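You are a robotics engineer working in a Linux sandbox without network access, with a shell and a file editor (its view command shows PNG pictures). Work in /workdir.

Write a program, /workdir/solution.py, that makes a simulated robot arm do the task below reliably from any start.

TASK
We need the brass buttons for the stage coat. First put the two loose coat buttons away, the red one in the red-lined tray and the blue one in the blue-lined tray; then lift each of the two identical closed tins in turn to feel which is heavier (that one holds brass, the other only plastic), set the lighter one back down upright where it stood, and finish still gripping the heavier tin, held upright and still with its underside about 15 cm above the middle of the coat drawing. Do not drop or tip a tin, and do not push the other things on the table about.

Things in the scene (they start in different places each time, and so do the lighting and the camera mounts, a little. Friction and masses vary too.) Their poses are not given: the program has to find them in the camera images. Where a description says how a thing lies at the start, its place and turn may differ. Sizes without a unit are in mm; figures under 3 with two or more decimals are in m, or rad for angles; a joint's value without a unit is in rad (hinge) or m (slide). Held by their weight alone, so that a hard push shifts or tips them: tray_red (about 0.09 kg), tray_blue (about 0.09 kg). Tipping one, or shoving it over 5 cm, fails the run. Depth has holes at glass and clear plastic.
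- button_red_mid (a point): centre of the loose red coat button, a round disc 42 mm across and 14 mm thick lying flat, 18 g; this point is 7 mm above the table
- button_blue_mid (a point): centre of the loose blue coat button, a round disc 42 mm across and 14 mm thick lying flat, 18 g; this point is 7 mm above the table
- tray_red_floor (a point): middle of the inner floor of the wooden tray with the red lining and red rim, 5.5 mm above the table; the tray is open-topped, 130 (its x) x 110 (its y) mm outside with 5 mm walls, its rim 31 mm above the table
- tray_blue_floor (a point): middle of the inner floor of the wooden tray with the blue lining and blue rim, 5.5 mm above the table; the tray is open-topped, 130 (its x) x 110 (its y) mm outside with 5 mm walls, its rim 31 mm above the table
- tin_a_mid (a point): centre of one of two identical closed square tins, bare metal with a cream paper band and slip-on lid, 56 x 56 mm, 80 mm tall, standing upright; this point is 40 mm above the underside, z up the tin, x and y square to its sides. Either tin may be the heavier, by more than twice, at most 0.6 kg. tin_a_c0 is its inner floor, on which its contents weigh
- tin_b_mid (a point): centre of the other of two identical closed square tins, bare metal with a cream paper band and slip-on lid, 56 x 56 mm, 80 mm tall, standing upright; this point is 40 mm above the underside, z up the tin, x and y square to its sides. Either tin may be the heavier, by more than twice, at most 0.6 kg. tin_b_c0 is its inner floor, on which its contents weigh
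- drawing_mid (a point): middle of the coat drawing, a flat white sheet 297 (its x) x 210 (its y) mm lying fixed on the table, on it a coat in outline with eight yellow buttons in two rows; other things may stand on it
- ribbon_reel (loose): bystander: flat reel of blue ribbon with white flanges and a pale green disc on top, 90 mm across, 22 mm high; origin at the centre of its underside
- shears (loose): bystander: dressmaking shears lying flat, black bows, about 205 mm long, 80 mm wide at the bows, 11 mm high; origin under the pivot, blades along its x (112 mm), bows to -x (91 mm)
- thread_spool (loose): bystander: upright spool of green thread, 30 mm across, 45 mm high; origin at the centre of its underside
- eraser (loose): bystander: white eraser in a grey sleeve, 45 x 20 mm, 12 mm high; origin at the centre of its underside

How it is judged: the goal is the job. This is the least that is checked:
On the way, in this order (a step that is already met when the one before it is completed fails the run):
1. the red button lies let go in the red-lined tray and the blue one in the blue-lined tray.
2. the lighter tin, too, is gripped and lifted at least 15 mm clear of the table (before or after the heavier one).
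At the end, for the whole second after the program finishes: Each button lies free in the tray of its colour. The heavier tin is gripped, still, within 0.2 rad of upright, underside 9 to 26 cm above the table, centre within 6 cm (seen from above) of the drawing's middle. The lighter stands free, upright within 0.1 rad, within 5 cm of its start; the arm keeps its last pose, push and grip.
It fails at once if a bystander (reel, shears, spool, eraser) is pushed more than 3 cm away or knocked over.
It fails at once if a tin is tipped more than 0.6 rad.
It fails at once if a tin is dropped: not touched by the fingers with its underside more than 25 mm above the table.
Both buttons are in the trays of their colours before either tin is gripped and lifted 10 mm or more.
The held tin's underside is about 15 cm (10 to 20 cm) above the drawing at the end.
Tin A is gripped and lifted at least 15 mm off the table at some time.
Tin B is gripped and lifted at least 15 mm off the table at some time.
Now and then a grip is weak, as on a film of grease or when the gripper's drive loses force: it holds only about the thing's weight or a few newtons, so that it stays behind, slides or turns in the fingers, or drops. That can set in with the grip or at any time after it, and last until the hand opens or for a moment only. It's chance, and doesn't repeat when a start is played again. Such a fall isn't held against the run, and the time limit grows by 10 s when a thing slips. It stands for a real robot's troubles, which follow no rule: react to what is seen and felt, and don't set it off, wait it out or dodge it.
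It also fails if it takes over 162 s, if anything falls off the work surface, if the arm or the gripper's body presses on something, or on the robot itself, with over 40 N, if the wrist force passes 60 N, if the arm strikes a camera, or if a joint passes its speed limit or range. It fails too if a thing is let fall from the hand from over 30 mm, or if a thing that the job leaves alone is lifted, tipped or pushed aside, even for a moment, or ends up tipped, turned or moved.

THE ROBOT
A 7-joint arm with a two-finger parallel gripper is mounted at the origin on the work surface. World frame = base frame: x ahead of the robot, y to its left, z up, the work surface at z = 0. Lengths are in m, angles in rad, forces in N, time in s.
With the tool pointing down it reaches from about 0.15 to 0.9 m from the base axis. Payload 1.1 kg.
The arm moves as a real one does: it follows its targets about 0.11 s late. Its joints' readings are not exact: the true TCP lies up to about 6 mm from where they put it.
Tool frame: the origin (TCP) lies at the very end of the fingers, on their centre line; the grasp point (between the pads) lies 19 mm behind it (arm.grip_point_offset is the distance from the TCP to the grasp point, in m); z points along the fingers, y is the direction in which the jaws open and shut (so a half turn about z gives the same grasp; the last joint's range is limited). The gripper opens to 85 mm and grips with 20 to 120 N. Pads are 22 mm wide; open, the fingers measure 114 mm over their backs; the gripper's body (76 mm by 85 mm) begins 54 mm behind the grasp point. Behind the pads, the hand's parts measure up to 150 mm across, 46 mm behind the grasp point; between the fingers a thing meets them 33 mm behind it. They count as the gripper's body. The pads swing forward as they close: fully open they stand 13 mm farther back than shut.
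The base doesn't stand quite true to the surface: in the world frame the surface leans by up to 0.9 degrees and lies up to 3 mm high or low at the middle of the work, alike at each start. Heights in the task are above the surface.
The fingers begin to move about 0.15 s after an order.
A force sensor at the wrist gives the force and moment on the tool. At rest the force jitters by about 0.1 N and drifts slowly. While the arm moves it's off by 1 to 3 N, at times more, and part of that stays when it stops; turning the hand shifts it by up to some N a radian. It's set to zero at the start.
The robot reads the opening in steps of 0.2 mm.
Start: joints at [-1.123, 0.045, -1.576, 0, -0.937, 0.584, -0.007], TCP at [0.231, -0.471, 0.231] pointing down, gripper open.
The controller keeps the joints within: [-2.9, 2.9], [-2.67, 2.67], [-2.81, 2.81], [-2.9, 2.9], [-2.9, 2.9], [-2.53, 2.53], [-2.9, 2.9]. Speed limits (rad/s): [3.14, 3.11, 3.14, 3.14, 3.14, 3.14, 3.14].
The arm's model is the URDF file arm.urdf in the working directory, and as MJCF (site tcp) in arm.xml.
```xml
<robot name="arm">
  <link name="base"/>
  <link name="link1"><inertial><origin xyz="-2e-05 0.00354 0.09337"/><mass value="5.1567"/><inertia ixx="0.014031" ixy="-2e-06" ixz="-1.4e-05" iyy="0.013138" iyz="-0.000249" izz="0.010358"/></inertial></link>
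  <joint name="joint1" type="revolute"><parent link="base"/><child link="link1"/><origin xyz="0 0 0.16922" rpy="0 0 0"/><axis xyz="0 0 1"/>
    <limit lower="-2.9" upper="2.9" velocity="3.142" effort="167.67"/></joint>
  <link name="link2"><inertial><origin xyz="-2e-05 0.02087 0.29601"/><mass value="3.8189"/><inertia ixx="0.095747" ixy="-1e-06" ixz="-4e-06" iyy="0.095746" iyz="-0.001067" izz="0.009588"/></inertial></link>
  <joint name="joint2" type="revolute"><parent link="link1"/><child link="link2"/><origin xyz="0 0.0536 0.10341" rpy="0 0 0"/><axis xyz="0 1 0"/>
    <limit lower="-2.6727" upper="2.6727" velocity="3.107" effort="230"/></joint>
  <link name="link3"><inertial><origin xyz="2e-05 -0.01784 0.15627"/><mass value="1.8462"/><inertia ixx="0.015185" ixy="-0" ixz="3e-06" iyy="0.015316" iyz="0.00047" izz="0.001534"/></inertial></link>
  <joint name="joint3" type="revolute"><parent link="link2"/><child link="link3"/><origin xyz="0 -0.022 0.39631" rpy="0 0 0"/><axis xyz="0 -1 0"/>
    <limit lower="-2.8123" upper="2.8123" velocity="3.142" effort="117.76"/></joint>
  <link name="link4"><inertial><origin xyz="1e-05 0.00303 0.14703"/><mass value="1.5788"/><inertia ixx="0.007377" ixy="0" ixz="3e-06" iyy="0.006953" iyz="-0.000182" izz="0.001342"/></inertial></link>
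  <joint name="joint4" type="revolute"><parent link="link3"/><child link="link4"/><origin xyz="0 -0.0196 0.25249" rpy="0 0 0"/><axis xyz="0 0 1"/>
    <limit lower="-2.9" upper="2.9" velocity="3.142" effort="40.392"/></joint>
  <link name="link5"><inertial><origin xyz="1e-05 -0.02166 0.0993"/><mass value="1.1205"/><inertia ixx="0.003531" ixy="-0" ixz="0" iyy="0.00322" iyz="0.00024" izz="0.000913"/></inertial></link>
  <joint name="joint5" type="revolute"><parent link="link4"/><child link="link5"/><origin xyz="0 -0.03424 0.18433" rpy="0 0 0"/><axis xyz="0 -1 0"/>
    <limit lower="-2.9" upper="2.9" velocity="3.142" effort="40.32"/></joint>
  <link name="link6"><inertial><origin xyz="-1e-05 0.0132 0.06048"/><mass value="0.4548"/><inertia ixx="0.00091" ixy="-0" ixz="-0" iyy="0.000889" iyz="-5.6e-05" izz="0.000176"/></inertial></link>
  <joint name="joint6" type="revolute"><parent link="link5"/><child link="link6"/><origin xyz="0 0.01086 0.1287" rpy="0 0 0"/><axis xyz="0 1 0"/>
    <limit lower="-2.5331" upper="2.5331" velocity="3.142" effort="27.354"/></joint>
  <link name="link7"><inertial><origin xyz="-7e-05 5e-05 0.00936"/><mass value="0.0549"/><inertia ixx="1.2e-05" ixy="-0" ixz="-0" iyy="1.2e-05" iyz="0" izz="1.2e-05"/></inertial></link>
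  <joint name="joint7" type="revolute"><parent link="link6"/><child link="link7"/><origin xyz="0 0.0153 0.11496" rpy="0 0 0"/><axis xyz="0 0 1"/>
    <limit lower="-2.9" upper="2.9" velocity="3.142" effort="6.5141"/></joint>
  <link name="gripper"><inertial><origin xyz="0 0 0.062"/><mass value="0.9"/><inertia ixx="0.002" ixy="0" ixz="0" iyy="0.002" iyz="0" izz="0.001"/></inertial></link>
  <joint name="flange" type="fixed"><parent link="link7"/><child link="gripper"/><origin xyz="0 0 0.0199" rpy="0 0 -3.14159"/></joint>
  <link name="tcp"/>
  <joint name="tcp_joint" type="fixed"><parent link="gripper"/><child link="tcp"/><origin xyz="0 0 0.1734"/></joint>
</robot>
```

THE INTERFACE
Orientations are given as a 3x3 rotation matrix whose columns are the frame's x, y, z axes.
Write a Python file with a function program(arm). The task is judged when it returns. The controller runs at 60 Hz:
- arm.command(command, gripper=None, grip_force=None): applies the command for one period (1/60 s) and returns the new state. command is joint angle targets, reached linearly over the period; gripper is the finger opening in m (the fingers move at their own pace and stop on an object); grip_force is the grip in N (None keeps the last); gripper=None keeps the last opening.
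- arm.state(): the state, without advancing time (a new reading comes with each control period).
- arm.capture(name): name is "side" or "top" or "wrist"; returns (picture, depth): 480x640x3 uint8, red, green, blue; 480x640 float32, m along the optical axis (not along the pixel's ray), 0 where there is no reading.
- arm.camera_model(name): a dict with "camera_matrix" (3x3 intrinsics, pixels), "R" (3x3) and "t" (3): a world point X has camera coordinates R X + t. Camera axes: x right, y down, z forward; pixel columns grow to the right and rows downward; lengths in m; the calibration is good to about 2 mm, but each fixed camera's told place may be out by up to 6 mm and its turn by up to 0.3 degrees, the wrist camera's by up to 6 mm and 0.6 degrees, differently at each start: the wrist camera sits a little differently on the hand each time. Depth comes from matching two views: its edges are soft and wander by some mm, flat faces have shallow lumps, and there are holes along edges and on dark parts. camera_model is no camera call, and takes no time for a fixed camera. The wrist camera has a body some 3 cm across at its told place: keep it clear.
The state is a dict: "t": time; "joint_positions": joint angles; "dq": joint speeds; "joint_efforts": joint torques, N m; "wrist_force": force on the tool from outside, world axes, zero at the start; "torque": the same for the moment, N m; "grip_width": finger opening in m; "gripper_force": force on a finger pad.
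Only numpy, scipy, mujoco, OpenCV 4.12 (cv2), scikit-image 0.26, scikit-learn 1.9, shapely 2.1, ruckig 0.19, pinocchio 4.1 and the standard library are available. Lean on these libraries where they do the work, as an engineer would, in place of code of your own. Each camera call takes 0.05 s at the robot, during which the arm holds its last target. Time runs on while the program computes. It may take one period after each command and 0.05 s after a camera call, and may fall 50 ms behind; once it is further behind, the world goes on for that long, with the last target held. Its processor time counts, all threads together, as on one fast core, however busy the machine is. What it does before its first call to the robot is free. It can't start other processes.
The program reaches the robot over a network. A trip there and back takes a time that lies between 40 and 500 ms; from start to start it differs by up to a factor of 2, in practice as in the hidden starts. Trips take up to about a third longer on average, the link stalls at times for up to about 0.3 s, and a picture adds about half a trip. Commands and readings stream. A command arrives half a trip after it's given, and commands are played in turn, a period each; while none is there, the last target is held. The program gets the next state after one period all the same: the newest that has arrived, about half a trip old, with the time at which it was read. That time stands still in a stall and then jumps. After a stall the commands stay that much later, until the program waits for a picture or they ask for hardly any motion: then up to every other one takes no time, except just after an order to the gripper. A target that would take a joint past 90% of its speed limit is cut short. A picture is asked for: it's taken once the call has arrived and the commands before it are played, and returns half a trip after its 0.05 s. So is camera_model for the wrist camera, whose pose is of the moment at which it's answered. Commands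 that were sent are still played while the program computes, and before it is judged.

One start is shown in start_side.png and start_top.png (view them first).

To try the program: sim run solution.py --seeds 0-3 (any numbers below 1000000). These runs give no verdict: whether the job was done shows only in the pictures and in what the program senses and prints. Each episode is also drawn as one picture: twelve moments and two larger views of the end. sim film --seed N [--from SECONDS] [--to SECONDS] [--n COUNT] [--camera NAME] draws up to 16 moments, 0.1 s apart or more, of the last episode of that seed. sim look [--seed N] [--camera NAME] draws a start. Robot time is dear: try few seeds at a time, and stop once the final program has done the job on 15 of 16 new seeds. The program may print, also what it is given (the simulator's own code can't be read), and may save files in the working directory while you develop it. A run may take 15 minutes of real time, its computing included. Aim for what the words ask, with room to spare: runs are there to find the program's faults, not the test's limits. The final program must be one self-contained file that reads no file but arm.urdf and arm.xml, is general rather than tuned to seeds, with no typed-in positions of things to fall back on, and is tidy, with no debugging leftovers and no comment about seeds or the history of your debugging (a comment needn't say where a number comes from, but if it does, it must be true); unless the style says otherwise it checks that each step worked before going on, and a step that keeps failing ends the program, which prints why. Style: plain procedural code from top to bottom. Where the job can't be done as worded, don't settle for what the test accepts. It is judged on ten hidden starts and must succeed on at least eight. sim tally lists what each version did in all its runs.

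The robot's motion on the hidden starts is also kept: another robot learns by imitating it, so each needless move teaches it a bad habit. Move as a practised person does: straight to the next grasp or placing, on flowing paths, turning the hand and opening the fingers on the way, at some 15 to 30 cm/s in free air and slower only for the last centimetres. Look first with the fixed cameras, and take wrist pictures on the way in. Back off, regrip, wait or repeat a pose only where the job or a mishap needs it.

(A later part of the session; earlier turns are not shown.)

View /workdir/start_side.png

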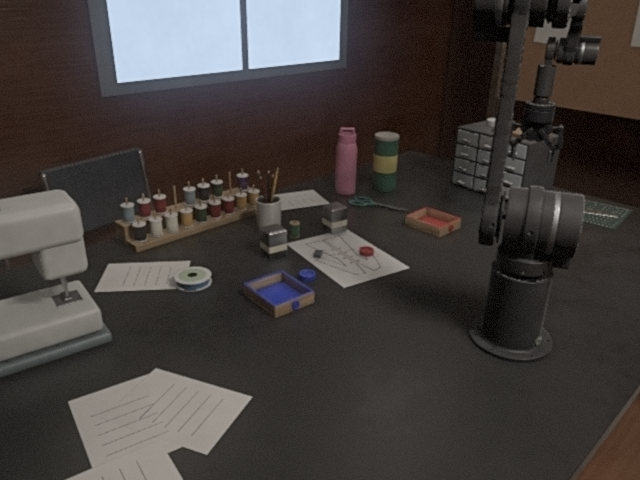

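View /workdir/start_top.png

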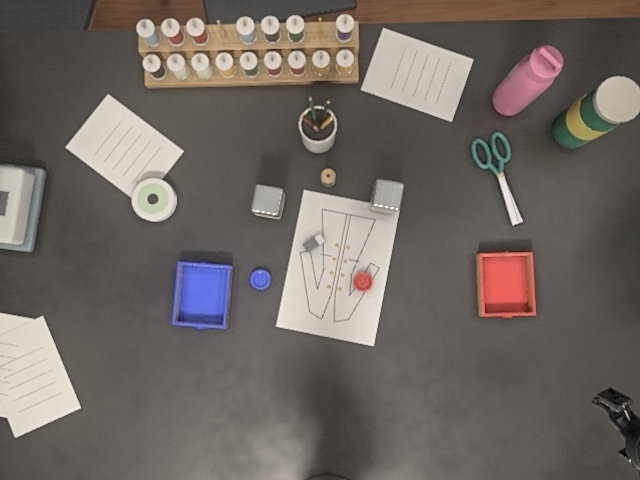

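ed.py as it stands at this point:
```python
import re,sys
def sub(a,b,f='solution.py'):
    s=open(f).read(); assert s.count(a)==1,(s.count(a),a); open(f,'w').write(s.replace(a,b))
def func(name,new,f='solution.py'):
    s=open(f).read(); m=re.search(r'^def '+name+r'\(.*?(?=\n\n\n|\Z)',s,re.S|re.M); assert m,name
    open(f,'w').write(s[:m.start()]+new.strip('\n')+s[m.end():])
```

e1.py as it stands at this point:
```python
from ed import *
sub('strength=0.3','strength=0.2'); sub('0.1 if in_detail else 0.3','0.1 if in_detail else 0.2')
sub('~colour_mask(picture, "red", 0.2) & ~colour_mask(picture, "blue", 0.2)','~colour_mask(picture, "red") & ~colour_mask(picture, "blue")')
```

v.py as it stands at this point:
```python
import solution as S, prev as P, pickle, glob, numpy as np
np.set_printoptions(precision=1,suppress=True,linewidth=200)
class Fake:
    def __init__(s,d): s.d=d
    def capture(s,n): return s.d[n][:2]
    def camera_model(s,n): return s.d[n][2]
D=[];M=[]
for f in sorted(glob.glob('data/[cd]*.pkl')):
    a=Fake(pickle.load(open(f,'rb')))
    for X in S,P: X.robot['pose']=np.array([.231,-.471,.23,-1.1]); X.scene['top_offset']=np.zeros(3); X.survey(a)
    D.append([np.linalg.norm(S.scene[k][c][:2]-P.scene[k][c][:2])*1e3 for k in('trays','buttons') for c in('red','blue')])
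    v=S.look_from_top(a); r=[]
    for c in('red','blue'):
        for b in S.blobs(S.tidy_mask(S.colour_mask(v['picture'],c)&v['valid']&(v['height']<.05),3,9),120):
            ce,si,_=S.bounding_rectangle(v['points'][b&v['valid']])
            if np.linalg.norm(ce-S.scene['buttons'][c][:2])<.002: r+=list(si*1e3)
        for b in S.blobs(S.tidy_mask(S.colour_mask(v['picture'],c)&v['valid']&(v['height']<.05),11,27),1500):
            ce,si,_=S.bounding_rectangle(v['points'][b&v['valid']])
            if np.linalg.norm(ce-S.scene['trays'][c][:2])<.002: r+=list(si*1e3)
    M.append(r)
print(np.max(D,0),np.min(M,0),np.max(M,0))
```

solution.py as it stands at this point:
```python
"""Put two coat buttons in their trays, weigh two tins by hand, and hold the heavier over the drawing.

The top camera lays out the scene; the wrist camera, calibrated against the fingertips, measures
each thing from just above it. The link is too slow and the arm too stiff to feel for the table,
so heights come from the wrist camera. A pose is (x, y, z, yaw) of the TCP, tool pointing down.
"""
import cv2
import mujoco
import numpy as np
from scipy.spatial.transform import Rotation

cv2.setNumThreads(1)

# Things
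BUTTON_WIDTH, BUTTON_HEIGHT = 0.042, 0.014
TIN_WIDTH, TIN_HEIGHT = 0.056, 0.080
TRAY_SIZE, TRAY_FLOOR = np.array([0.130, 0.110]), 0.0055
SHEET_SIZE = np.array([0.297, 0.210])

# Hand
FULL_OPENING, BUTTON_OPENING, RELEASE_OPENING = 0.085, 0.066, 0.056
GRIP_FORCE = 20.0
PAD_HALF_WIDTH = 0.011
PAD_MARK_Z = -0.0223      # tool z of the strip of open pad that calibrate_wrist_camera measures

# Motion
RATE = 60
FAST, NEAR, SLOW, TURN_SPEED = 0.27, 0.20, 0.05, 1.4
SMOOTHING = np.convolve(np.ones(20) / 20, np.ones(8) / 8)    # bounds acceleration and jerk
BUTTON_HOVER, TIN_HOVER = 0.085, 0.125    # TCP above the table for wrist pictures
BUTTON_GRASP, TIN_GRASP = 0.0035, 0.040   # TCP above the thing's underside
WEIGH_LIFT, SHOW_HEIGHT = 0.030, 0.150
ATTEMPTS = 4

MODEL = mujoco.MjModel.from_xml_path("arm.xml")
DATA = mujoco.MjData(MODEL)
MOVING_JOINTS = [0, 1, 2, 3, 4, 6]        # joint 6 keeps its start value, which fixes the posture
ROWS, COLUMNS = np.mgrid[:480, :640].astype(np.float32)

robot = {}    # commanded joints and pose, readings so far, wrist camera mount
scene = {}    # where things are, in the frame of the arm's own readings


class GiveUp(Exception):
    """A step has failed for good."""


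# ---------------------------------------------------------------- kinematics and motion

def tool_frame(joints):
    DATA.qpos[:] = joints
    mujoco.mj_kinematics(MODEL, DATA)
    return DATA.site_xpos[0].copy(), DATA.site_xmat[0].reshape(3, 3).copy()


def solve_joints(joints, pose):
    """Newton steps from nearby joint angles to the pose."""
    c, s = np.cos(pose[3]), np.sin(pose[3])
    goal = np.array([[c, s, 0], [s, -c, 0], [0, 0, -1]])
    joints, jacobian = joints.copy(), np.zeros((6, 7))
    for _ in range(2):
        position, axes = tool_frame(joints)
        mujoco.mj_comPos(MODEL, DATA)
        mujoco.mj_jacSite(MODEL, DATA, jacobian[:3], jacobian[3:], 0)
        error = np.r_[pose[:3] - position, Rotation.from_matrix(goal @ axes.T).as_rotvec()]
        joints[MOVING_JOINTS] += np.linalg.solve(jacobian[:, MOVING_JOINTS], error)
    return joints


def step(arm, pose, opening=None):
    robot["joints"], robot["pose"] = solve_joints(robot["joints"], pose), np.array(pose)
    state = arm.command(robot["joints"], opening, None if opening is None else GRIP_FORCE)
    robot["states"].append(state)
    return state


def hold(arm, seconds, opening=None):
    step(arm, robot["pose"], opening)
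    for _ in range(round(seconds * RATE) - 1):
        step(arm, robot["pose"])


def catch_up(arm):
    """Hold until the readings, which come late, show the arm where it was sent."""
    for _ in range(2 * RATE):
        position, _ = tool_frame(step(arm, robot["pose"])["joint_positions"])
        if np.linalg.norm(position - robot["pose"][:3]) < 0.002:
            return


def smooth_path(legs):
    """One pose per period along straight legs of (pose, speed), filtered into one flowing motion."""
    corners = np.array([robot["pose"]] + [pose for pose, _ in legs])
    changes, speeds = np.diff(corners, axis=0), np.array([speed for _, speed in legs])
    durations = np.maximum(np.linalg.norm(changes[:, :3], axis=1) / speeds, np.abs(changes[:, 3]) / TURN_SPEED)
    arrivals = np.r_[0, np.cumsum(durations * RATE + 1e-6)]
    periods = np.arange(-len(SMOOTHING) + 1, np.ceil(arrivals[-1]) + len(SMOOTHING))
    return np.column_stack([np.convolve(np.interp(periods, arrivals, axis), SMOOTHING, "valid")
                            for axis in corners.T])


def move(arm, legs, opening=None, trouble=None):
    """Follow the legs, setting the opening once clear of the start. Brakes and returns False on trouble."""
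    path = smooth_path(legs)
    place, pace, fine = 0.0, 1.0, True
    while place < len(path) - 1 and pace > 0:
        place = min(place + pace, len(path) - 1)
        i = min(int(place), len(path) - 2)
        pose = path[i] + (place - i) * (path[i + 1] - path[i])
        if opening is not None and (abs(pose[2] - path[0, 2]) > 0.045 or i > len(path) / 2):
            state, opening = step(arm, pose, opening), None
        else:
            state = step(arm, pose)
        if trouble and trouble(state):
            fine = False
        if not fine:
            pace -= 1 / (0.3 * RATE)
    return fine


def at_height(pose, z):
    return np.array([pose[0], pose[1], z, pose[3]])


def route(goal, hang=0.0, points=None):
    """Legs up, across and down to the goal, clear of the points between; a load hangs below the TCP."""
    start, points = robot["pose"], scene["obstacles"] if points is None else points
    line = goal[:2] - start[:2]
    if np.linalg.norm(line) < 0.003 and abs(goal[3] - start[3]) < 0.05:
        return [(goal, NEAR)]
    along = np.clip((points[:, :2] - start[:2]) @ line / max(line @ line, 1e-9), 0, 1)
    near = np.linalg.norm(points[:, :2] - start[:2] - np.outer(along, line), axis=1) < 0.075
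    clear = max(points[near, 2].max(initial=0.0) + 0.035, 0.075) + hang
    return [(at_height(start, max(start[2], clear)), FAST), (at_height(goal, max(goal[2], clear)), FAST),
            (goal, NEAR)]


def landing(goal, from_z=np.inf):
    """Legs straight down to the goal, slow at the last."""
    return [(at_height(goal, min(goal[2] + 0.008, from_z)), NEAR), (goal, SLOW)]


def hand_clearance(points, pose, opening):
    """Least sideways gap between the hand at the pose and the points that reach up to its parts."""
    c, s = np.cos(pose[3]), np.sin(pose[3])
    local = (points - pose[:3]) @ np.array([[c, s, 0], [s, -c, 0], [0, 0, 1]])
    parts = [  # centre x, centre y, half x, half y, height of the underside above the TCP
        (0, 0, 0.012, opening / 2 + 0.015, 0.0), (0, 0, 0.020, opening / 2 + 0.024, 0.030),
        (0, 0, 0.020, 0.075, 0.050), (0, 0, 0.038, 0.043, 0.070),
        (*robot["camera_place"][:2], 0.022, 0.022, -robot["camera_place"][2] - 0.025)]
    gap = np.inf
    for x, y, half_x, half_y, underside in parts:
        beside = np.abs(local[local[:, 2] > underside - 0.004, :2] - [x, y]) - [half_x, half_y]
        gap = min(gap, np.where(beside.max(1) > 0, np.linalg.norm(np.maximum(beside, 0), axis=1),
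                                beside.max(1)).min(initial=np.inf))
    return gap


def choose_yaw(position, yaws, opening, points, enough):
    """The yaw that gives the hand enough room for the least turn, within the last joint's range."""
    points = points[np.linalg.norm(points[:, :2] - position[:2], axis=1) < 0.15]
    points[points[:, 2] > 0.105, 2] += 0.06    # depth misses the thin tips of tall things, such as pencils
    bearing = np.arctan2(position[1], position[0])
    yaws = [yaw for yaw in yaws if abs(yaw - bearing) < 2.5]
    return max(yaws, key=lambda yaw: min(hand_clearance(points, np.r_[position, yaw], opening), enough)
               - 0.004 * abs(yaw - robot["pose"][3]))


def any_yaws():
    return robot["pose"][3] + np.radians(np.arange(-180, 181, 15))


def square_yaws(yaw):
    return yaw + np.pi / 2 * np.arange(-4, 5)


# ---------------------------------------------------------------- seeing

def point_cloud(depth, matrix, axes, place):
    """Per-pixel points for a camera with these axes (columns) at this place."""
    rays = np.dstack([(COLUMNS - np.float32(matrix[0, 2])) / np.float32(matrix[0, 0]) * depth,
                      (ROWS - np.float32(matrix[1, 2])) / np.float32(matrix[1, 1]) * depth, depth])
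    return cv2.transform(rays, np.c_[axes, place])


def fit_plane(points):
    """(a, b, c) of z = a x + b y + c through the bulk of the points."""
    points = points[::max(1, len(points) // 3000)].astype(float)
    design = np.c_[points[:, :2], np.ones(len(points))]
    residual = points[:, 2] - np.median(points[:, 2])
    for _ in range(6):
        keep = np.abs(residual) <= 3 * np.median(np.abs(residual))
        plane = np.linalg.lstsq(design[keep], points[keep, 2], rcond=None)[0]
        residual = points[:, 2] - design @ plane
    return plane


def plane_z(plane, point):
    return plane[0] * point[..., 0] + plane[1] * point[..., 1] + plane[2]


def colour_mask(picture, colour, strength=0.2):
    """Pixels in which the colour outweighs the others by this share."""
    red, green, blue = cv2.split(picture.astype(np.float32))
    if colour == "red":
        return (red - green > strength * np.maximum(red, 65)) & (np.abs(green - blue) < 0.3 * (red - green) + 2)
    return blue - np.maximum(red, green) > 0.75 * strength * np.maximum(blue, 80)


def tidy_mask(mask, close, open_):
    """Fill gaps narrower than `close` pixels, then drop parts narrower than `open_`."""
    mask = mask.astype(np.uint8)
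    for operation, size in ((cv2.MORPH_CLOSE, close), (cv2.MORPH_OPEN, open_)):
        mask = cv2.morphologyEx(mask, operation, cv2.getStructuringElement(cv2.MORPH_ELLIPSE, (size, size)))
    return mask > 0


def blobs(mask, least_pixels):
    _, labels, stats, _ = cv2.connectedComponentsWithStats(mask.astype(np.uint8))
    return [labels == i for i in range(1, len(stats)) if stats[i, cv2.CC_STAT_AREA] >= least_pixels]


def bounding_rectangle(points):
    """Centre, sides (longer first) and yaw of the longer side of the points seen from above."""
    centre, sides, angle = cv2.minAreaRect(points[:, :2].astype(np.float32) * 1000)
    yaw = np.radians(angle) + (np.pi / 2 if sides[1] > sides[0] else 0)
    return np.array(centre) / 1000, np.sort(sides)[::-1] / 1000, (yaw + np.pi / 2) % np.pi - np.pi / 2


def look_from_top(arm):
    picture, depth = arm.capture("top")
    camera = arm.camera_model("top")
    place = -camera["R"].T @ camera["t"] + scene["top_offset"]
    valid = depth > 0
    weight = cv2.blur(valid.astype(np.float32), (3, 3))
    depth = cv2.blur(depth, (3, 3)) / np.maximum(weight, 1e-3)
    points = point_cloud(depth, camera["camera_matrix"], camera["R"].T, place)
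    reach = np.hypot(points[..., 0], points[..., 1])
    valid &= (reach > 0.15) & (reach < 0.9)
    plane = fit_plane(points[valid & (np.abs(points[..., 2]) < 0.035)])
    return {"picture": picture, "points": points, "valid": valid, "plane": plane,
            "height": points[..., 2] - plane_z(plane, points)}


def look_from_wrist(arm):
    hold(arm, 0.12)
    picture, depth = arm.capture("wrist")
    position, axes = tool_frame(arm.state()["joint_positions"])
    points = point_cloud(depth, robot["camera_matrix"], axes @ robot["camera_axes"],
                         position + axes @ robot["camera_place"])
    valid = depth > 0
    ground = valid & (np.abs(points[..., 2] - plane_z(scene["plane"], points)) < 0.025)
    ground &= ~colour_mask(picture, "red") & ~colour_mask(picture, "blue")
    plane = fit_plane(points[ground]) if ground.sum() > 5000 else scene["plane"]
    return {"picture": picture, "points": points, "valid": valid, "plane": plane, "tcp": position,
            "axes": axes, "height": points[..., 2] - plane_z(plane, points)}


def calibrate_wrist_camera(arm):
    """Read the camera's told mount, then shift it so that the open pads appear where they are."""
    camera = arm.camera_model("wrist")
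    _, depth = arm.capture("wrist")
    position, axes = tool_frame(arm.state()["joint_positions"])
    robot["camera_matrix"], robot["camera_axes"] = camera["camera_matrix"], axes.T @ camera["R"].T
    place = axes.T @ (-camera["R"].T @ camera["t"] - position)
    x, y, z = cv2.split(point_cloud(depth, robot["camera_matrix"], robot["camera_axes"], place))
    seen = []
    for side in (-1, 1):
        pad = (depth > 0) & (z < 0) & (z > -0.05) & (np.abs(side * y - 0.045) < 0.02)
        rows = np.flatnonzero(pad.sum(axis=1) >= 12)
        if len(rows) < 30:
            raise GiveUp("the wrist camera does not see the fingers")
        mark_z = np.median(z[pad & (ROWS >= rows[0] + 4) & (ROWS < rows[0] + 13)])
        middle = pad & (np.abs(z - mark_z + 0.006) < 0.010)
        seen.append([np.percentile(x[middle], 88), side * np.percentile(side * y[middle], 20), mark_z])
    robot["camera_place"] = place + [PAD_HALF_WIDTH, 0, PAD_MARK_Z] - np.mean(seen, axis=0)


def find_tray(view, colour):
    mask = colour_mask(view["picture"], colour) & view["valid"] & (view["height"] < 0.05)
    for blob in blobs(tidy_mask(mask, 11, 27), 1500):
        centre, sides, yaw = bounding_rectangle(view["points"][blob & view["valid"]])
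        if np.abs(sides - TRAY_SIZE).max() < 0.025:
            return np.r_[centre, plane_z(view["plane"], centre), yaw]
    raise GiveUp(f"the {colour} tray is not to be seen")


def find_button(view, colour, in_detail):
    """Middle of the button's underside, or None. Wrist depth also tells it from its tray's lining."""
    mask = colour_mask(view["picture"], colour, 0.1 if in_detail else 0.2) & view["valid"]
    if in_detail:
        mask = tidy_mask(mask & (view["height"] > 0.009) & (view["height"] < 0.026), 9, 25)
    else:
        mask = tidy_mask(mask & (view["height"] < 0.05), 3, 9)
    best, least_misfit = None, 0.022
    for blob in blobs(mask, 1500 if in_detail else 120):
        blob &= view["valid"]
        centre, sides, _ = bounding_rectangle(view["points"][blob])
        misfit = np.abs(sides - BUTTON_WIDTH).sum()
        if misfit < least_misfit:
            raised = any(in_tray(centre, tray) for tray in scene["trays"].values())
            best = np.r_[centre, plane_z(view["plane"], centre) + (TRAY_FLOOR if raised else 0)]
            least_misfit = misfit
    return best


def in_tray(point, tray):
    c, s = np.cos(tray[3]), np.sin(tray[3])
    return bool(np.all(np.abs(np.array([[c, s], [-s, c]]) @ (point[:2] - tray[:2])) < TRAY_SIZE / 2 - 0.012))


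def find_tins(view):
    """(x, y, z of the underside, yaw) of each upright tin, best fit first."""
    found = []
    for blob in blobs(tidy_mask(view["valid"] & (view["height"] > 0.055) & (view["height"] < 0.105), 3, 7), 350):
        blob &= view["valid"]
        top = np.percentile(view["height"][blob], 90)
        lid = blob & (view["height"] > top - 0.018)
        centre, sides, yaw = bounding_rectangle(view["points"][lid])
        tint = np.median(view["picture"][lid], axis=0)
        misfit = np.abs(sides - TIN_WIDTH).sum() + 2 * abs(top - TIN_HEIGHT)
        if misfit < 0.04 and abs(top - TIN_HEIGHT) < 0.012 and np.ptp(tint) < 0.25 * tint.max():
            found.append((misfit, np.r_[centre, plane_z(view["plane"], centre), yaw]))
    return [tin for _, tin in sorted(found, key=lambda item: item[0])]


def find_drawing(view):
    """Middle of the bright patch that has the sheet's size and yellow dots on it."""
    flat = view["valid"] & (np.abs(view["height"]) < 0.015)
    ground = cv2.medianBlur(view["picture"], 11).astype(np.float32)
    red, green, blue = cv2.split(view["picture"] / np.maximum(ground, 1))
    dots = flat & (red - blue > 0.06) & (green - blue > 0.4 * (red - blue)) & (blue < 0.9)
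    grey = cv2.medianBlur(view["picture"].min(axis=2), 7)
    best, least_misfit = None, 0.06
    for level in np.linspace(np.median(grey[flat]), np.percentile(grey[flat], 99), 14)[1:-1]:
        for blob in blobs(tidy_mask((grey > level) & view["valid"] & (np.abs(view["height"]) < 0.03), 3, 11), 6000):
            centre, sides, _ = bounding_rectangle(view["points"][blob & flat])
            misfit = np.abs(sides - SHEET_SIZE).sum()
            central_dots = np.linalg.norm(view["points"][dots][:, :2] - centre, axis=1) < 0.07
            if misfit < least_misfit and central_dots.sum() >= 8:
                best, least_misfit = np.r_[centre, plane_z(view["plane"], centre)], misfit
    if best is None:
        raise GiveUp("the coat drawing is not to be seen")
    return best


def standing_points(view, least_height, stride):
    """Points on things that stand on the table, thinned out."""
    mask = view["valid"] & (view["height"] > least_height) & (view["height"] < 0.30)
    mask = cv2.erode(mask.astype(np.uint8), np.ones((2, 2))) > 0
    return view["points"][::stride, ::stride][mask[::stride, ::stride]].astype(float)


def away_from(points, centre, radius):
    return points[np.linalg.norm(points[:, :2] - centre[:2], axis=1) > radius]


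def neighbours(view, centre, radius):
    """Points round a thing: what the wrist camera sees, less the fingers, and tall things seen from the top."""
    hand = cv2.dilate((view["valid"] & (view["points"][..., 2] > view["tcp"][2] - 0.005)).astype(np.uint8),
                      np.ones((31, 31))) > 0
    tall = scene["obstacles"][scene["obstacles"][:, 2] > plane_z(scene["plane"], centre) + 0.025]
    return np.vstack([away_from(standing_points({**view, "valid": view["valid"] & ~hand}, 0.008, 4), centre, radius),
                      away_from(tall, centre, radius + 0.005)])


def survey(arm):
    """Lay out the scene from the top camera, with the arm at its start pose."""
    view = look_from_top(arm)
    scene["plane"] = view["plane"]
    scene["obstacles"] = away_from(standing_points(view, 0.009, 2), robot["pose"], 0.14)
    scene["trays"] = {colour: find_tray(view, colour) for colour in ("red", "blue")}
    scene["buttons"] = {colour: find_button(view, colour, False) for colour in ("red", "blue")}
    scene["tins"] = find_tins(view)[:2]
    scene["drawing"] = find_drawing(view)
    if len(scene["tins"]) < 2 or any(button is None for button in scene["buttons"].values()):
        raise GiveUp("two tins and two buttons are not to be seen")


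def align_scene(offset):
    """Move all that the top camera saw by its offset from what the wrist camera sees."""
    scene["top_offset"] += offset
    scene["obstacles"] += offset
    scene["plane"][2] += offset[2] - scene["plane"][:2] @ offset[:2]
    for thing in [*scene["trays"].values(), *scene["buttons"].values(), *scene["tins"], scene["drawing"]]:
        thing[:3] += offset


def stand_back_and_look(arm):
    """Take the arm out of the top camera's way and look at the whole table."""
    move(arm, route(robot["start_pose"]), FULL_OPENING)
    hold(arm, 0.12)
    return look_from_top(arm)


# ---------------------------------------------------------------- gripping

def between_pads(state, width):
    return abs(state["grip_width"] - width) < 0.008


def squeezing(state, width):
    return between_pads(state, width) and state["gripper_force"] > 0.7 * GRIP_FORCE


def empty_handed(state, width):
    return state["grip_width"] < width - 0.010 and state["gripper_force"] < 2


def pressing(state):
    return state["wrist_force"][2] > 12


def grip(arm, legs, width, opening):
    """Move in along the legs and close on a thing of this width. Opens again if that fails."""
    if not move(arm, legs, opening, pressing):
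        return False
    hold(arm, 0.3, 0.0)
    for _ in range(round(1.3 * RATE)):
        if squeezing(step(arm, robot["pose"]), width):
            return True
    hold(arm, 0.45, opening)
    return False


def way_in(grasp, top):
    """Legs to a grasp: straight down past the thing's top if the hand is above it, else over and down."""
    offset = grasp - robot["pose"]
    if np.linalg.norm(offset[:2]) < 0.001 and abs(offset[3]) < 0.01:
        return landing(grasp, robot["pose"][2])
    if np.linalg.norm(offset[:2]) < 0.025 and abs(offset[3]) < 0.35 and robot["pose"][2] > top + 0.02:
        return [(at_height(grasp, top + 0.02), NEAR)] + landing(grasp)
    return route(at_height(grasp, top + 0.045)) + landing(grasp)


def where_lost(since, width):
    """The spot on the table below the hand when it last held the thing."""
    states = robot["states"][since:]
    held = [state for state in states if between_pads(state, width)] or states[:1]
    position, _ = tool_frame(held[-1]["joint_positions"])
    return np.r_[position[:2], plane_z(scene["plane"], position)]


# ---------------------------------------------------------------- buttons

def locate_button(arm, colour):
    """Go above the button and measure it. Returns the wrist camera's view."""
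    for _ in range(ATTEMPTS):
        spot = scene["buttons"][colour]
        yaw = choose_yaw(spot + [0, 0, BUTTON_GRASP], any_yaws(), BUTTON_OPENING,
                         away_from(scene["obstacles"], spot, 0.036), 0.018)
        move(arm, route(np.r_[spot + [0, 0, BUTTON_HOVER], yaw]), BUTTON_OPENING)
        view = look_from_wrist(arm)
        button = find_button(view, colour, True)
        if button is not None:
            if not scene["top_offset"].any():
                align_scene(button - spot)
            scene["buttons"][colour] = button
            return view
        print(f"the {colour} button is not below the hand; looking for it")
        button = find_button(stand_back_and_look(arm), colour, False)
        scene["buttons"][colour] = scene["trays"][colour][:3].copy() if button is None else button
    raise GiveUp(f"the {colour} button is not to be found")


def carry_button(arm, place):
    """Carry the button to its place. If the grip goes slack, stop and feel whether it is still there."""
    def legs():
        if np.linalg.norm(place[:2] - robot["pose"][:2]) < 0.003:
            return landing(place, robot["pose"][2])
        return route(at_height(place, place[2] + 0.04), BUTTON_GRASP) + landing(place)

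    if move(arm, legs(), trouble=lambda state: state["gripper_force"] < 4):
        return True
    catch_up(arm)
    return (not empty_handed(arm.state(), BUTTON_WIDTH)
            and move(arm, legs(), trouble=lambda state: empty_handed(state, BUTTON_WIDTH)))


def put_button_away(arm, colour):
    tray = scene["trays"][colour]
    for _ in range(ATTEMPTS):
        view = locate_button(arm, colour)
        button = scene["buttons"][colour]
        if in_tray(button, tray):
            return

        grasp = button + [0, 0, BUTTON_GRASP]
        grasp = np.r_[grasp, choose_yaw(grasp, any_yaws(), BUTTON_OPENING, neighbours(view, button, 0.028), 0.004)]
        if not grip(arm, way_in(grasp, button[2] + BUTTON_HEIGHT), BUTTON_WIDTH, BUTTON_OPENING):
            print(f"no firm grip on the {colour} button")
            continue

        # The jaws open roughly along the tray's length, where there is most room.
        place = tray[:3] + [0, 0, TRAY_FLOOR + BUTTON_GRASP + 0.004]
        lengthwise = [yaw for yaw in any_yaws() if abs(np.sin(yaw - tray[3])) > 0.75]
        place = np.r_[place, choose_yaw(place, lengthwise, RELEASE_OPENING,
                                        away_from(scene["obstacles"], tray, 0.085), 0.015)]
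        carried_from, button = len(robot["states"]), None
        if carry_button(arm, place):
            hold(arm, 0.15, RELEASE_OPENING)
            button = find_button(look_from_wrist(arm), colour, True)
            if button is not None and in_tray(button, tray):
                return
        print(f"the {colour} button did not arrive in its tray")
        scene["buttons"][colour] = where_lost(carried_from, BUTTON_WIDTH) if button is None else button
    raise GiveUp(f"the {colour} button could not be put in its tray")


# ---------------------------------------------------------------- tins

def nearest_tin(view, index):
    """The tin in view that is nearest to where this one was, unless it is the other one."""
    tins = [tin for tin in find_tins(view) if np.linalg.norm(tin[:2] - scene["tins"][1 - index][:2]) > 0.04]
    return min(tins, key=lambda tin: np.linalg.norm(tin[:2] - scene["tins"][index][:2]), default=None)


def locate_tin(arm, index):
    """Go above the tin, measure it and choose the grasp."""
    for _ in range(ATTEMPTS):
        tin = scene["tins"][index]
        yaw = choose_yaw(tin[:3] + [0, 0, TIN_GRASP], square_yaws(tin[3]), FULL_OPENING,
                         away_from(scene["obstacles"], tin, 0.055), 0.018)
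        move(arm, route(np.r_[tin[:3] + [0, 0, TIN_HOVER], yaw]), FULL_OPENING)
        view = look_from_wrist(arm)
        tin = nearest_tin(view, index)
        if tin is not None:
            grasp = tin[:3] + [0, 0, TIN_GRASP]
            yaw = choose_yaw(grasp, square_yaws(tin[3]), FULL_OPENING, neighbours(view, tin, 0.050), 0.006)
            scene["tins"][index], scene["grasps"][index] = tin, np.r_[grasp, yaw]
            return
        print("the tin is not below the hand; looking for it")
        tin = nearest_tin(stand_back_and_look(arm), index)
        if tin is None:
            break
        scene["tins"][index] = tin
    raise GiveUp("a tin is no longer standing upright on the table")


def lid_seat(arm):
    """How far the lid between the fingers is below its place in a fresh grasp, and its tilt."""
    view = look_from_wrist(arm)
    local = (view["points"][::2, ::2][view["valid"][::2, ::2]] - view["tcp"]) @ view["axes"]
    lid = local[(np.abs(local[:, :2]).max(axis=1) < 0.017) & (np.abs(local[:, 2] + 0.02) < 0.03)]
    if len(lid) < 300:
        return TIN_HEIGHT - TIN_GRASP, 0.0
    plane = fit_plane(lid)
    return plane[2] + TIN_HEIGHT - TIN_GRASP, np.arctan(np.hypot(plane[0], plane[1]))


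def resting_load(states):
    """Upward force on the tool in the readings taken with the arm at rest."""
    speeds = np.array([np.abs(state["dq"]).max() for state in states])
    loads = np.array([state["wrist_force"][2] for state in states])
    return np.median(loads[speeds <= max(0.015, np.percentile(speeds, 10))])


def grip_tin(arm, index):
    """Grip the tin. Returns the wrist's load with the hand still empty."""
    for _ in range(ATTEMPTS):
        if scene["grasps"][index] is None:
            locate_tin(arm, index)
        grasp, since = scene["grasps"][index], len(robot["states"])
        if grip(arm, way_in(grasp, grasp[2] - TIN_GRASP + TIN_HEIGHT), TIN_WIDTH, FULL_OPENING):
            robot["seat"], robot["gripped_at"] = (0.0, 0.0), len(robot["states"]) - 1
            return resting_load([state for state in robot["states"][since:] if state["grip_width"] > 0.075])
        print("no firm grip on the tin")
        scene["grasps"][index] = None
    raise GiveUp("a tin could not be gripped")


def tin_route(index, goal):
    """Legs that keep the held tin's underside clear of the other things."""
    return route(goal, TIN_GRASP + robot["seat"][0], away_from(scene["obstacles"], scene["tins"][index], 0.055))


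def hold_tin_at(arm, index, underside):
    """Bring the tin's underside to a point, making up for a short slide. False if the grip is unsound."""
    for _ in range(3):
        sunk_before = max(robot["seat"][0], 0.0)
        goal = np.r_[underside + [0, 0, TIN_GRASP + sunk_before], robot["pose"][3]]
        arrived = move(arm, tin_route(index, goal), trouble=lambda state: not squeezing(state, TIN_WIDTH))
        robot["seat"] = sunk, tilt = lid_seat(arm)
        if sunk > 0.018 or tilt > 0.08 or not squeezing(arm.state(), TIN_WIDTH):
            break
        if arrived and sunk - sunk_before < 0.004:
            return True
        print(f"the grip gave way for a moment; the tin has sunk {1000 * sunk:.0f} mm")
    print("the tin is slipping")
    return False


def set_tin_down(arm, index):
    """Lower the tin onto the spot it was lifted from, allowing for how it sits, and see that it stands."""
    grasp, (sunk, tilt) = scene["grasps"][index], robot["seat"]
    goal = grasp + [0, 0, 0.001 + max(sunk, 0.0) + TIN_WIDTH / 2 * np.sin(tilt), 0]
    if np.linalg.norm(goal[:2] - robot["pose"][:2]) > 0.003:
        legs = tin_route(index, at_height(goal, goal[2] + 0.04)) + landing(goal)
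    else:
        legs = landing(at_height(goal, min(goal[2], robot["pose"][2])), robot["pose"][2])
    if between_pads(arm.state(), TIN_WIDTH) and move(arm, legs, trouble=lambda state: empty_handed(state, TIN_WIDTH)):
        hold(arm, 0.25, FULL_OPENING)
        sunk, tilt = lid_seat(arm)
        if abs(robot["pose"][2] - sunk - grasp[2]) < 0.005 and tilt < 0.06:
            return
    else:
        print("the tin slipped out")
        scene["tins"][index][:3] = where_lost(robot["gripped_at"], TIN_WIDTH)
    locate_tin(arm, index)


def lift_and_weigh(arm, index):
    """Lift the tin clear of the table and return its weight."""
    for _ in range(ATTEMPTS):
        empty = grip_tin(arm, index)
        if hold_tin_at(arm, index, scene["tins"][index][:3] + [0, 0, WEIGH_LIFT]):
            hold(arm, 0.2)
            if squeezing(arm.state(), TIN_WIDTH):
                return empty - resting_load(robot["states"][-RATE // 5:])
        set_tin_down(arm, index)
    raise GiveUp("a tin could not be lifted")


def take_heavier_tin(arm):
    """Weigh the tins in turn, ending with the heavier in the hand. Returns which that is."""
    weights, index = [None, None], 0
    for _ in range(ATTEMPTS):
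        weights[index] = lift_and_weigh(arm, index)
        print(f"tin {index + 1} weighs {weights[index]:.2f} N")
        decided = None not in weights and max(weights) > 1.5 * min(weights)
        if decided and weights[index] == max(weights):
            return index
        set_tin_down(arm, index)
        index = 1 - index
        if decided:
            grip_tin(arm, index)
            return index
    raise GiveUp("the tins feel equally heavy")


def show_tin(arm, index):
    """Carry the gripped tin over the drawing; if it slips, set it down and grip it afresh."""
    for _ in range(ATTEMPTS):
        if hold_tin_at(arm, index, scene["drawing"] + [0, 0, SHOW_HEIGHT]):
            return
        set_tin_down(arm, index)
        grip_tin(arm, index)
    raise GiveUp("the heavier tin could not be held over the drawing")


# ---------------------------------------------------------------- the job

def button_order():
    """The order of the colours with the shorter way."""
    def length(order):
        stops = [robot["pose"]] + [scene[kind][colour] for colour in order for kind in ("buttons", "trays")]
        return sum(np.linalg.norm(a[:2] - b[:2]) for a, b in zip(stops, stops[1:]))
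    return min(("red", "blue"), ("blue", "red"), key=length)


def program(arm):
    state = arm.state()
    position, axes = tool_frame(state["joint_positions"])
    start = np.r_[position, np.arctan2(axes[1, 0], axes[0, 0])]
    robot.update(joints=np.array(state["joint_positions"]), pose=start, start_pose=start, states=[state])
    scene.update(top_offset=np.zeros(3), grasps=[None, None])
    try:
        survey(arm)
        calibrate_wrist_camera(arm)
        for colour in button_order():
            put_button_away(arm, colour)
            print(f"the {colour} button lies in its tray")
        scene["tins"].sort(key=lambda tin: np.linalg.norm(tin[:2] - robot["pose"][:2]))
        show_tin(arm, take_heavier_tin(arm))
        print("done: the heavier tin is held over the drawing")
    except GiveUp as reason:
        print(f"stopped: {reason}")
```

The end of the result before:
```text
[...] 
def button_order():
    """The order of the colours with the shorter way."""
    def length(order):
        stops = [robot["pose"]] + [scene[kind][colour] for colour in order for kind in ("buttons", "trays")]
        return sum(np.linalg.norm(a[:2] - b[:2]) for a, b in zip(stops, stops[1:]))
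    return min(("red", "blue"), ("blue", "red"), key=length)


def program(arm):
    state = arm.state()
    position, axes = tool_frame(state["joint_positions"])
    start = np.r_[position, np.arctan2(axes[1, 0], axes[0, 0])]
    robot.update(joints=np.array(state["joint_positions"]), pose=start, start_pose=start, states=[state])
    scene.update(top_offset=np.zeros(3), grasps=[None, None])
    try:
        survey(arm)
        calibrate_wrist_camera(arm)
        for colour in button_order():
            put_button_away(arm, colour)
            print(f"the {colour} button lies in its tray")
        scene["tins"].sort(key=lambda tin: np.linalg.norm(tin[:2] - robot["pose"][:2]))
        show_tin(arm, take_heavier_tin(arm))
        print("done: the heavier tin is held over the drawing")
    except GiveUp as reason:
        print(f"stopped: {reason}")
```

```bash
cd /workdir; cat > e1.py <<'E'
from ed import *
sub('strength=0.2)','strength=0.25)'); sub('0.1 if in_detail else 0.2)','0.1 if in_detail else 0.25)')
sub('TRAY_SIZE).max() < 0.025','TRAY_SIZE).max() < 0.04')
sub('best, least_misfit = None, 0.022','best, least_misfit = None, 0.025 if in_detail else 0.035')
sub('TRAY_FLOOR + BUTTON_GRASP + 0.004]','TRAY_FLOOR + BUTTON_RELEASE]')
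sub('WEIGH_LIFT, SHOW','''BUTTON_RELEASE = 0.0125   # TCP above a tray's floor: shut fingers can't crush a button that slipped out
WEIGH_LIFT, SHOW''')
sub("shut fingers can't crush a button that slipped out","high enough not to ram a button that slipped out")
func('nearest_tin','''
def nearest_tin(view, index):
    """The tin in view that is nearest to where this one was, unless it is the other one or far off."""
    this, other = scene["tins"][index][:2], scene["tins"][1 - index][:2]
    tins = [tin for tin in find_tins(view)
            if np.linalg.norm(tin[:2] - other) > 0.04 and np.linalg.norm(tin[:2] - this) < 0.25]
    return min(tins, key=lambda tin: np.linalg.norm(tin[:2] - this), default=None)
''')
sub('# commanded joints and pose, readings so far, wrist camera mount','# commanded joints and pose, readings so far, wrist camera mount, how a held tin sits')
E
python e1.py; python v.py; sim run solution.py --seeds 1000-1007 | tee r1.txt
```

```text
[2.1 3.4 1.7 1.8] [ 38.5  38.1 140.6 116.7  38.3  37.6 140.5 109.5] [ 52.6  50.8 150.6 128.3  49.5  48.5 148.5 124.9]
seed 1000: ran (44.08 s, 0.15 s of it while the program computed)
  peaks (forces smoothed over 0.04 s; joint_speed as a share of its limit): {'wrist_N': 13.66, 'joint_speed': 0.19}
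  printed:
    the blue button lies in its tray
    the red button lies in its tray
    tin 1 weighs 5.78 N
    the grip gave way for a moment; the tin has sunk 12 mm
    tin 2 weighs 1.86 N
    done: the heavier tin is held over the drawing
seed 1001: ran (38.33 s, 0.14 s of it while the program computed)
  peaks (forces smoothed over 0.04 s; joint_speed as a share of its limit): {'wrist_N': 12.38, 'joint_speed': 0.33}
  printed:
    the blue button lies in its tray
    the red button lies in its tray
    tin 1 weighs 1.74 N
    tin 2 weighs 5.08 N
    done: the heavier tin is held over the drawing
seed 1002: ran (38.63 s, 0.15 s of it while the program computed)
  peaks (forces smoothed over 0.04 s; joint_speed as a share of its limit): {'wrist_N': 13.28, 'joint_speed': 0.28}
  printed:
    the blue button lies in its tray
    the red button lies in its tray
    tin 1 weighs 1.99 N
    tin 2 weighs 5.13 N
    done: the heavier tin is held over the drawing
seed 1003: ran (42.24 s, 0.15 s of it while the program computed)
  peaks (forces smoothed over 0.04 s; joint_speed as a share of its limit): {'wrist_N': 13.23, 'joint_speed': 0.28}
  printed:
    the red button lies in its tray
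    the blue button lies in its tray
    tin 1 weighs 5.38 N
    tin 2 weighs 1.94 N
    done: the heavier tin is held over the drawing
seed 1004: ran (42.65 s, 0.15 s of it while the program computed)
  peaks (forces smoothed over 0.04 s; joint_speed as a share of its limit): {'wrist_N': 10.63, 'joint_speed': 0.42}
  printed:
    the blue button lies in its tray
    the red button lies in its tray
    tin 1 weighs 5.54 N
    tin 2 weighs 2.08 N
    done: the heavier tin is held over the drawing
seed 1005: ran (48.37 s, 0.12 s of it while the program computed)
  peaks (forces smoothed over 0.04 s; joint_speed as a share of its limit): {'wrist_N': 12.26, 'joint_speed': 0.2}
  printed:
    the blue button lies in its tray
    the red button did not arrive in its tray
    the red button did not arrive in its tray
    the red button lies in its tray
    tin 1 weighs 1.97 N
    tin 2 weighs 5.55 N
    done: the heavier tin is held over the drawing
seed 1006: ran (38.99 s, 0.14 s of it while the program computed)
  peaks (forces smoothed over 0.04 s; joint_speed as a share of its limit): {'wrist_N': 11.93, 'joint_speed': 0.38}
  printed:
    the blue button lies in its tray
    the red button lies in its tray
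    tin 1 weighs 2.25 N
    tin 2 weighs 5.61 N
    done: the heavier tin is held over the drawing
seed 1007: ran (36.0 s, 0.14 s of it while the program computed)
  peaks (forces smoothed over 0.04 s; joint_speed as a share of its limit): {'wrist_N': 10.82, 'joint_speed': 0.18}
  printed:
    the red button lies in its tray
    the blue button lies in its tray
    tin 1 weighs 2.17 N
    tin 2 weighs 5.12 N
    done: the heavier tin is held over the drawing
seed 1000 drawn, picture: /workdir/pics/film_105_1000.png
seed 1001 drawn, picture: /workdir/pics/film_105_1001.png
seed 1002 drawn, picture: /workdir/pics/film_105_1002.png
seed 1003 drawn, picture: /workdir/pics/film_105_1003.png
seed 1004 drawn, picture: /workdir/pics/film_105_1004.png
seed 1005 drawn, picture: /workdir/pics/film_105_1005.png
seed 1006 drawn, picture: /workdir/pics/film_105_1006.png
seed 1007 drawn, picture: /workdir/pics/film_105_1007.png
8 run
```

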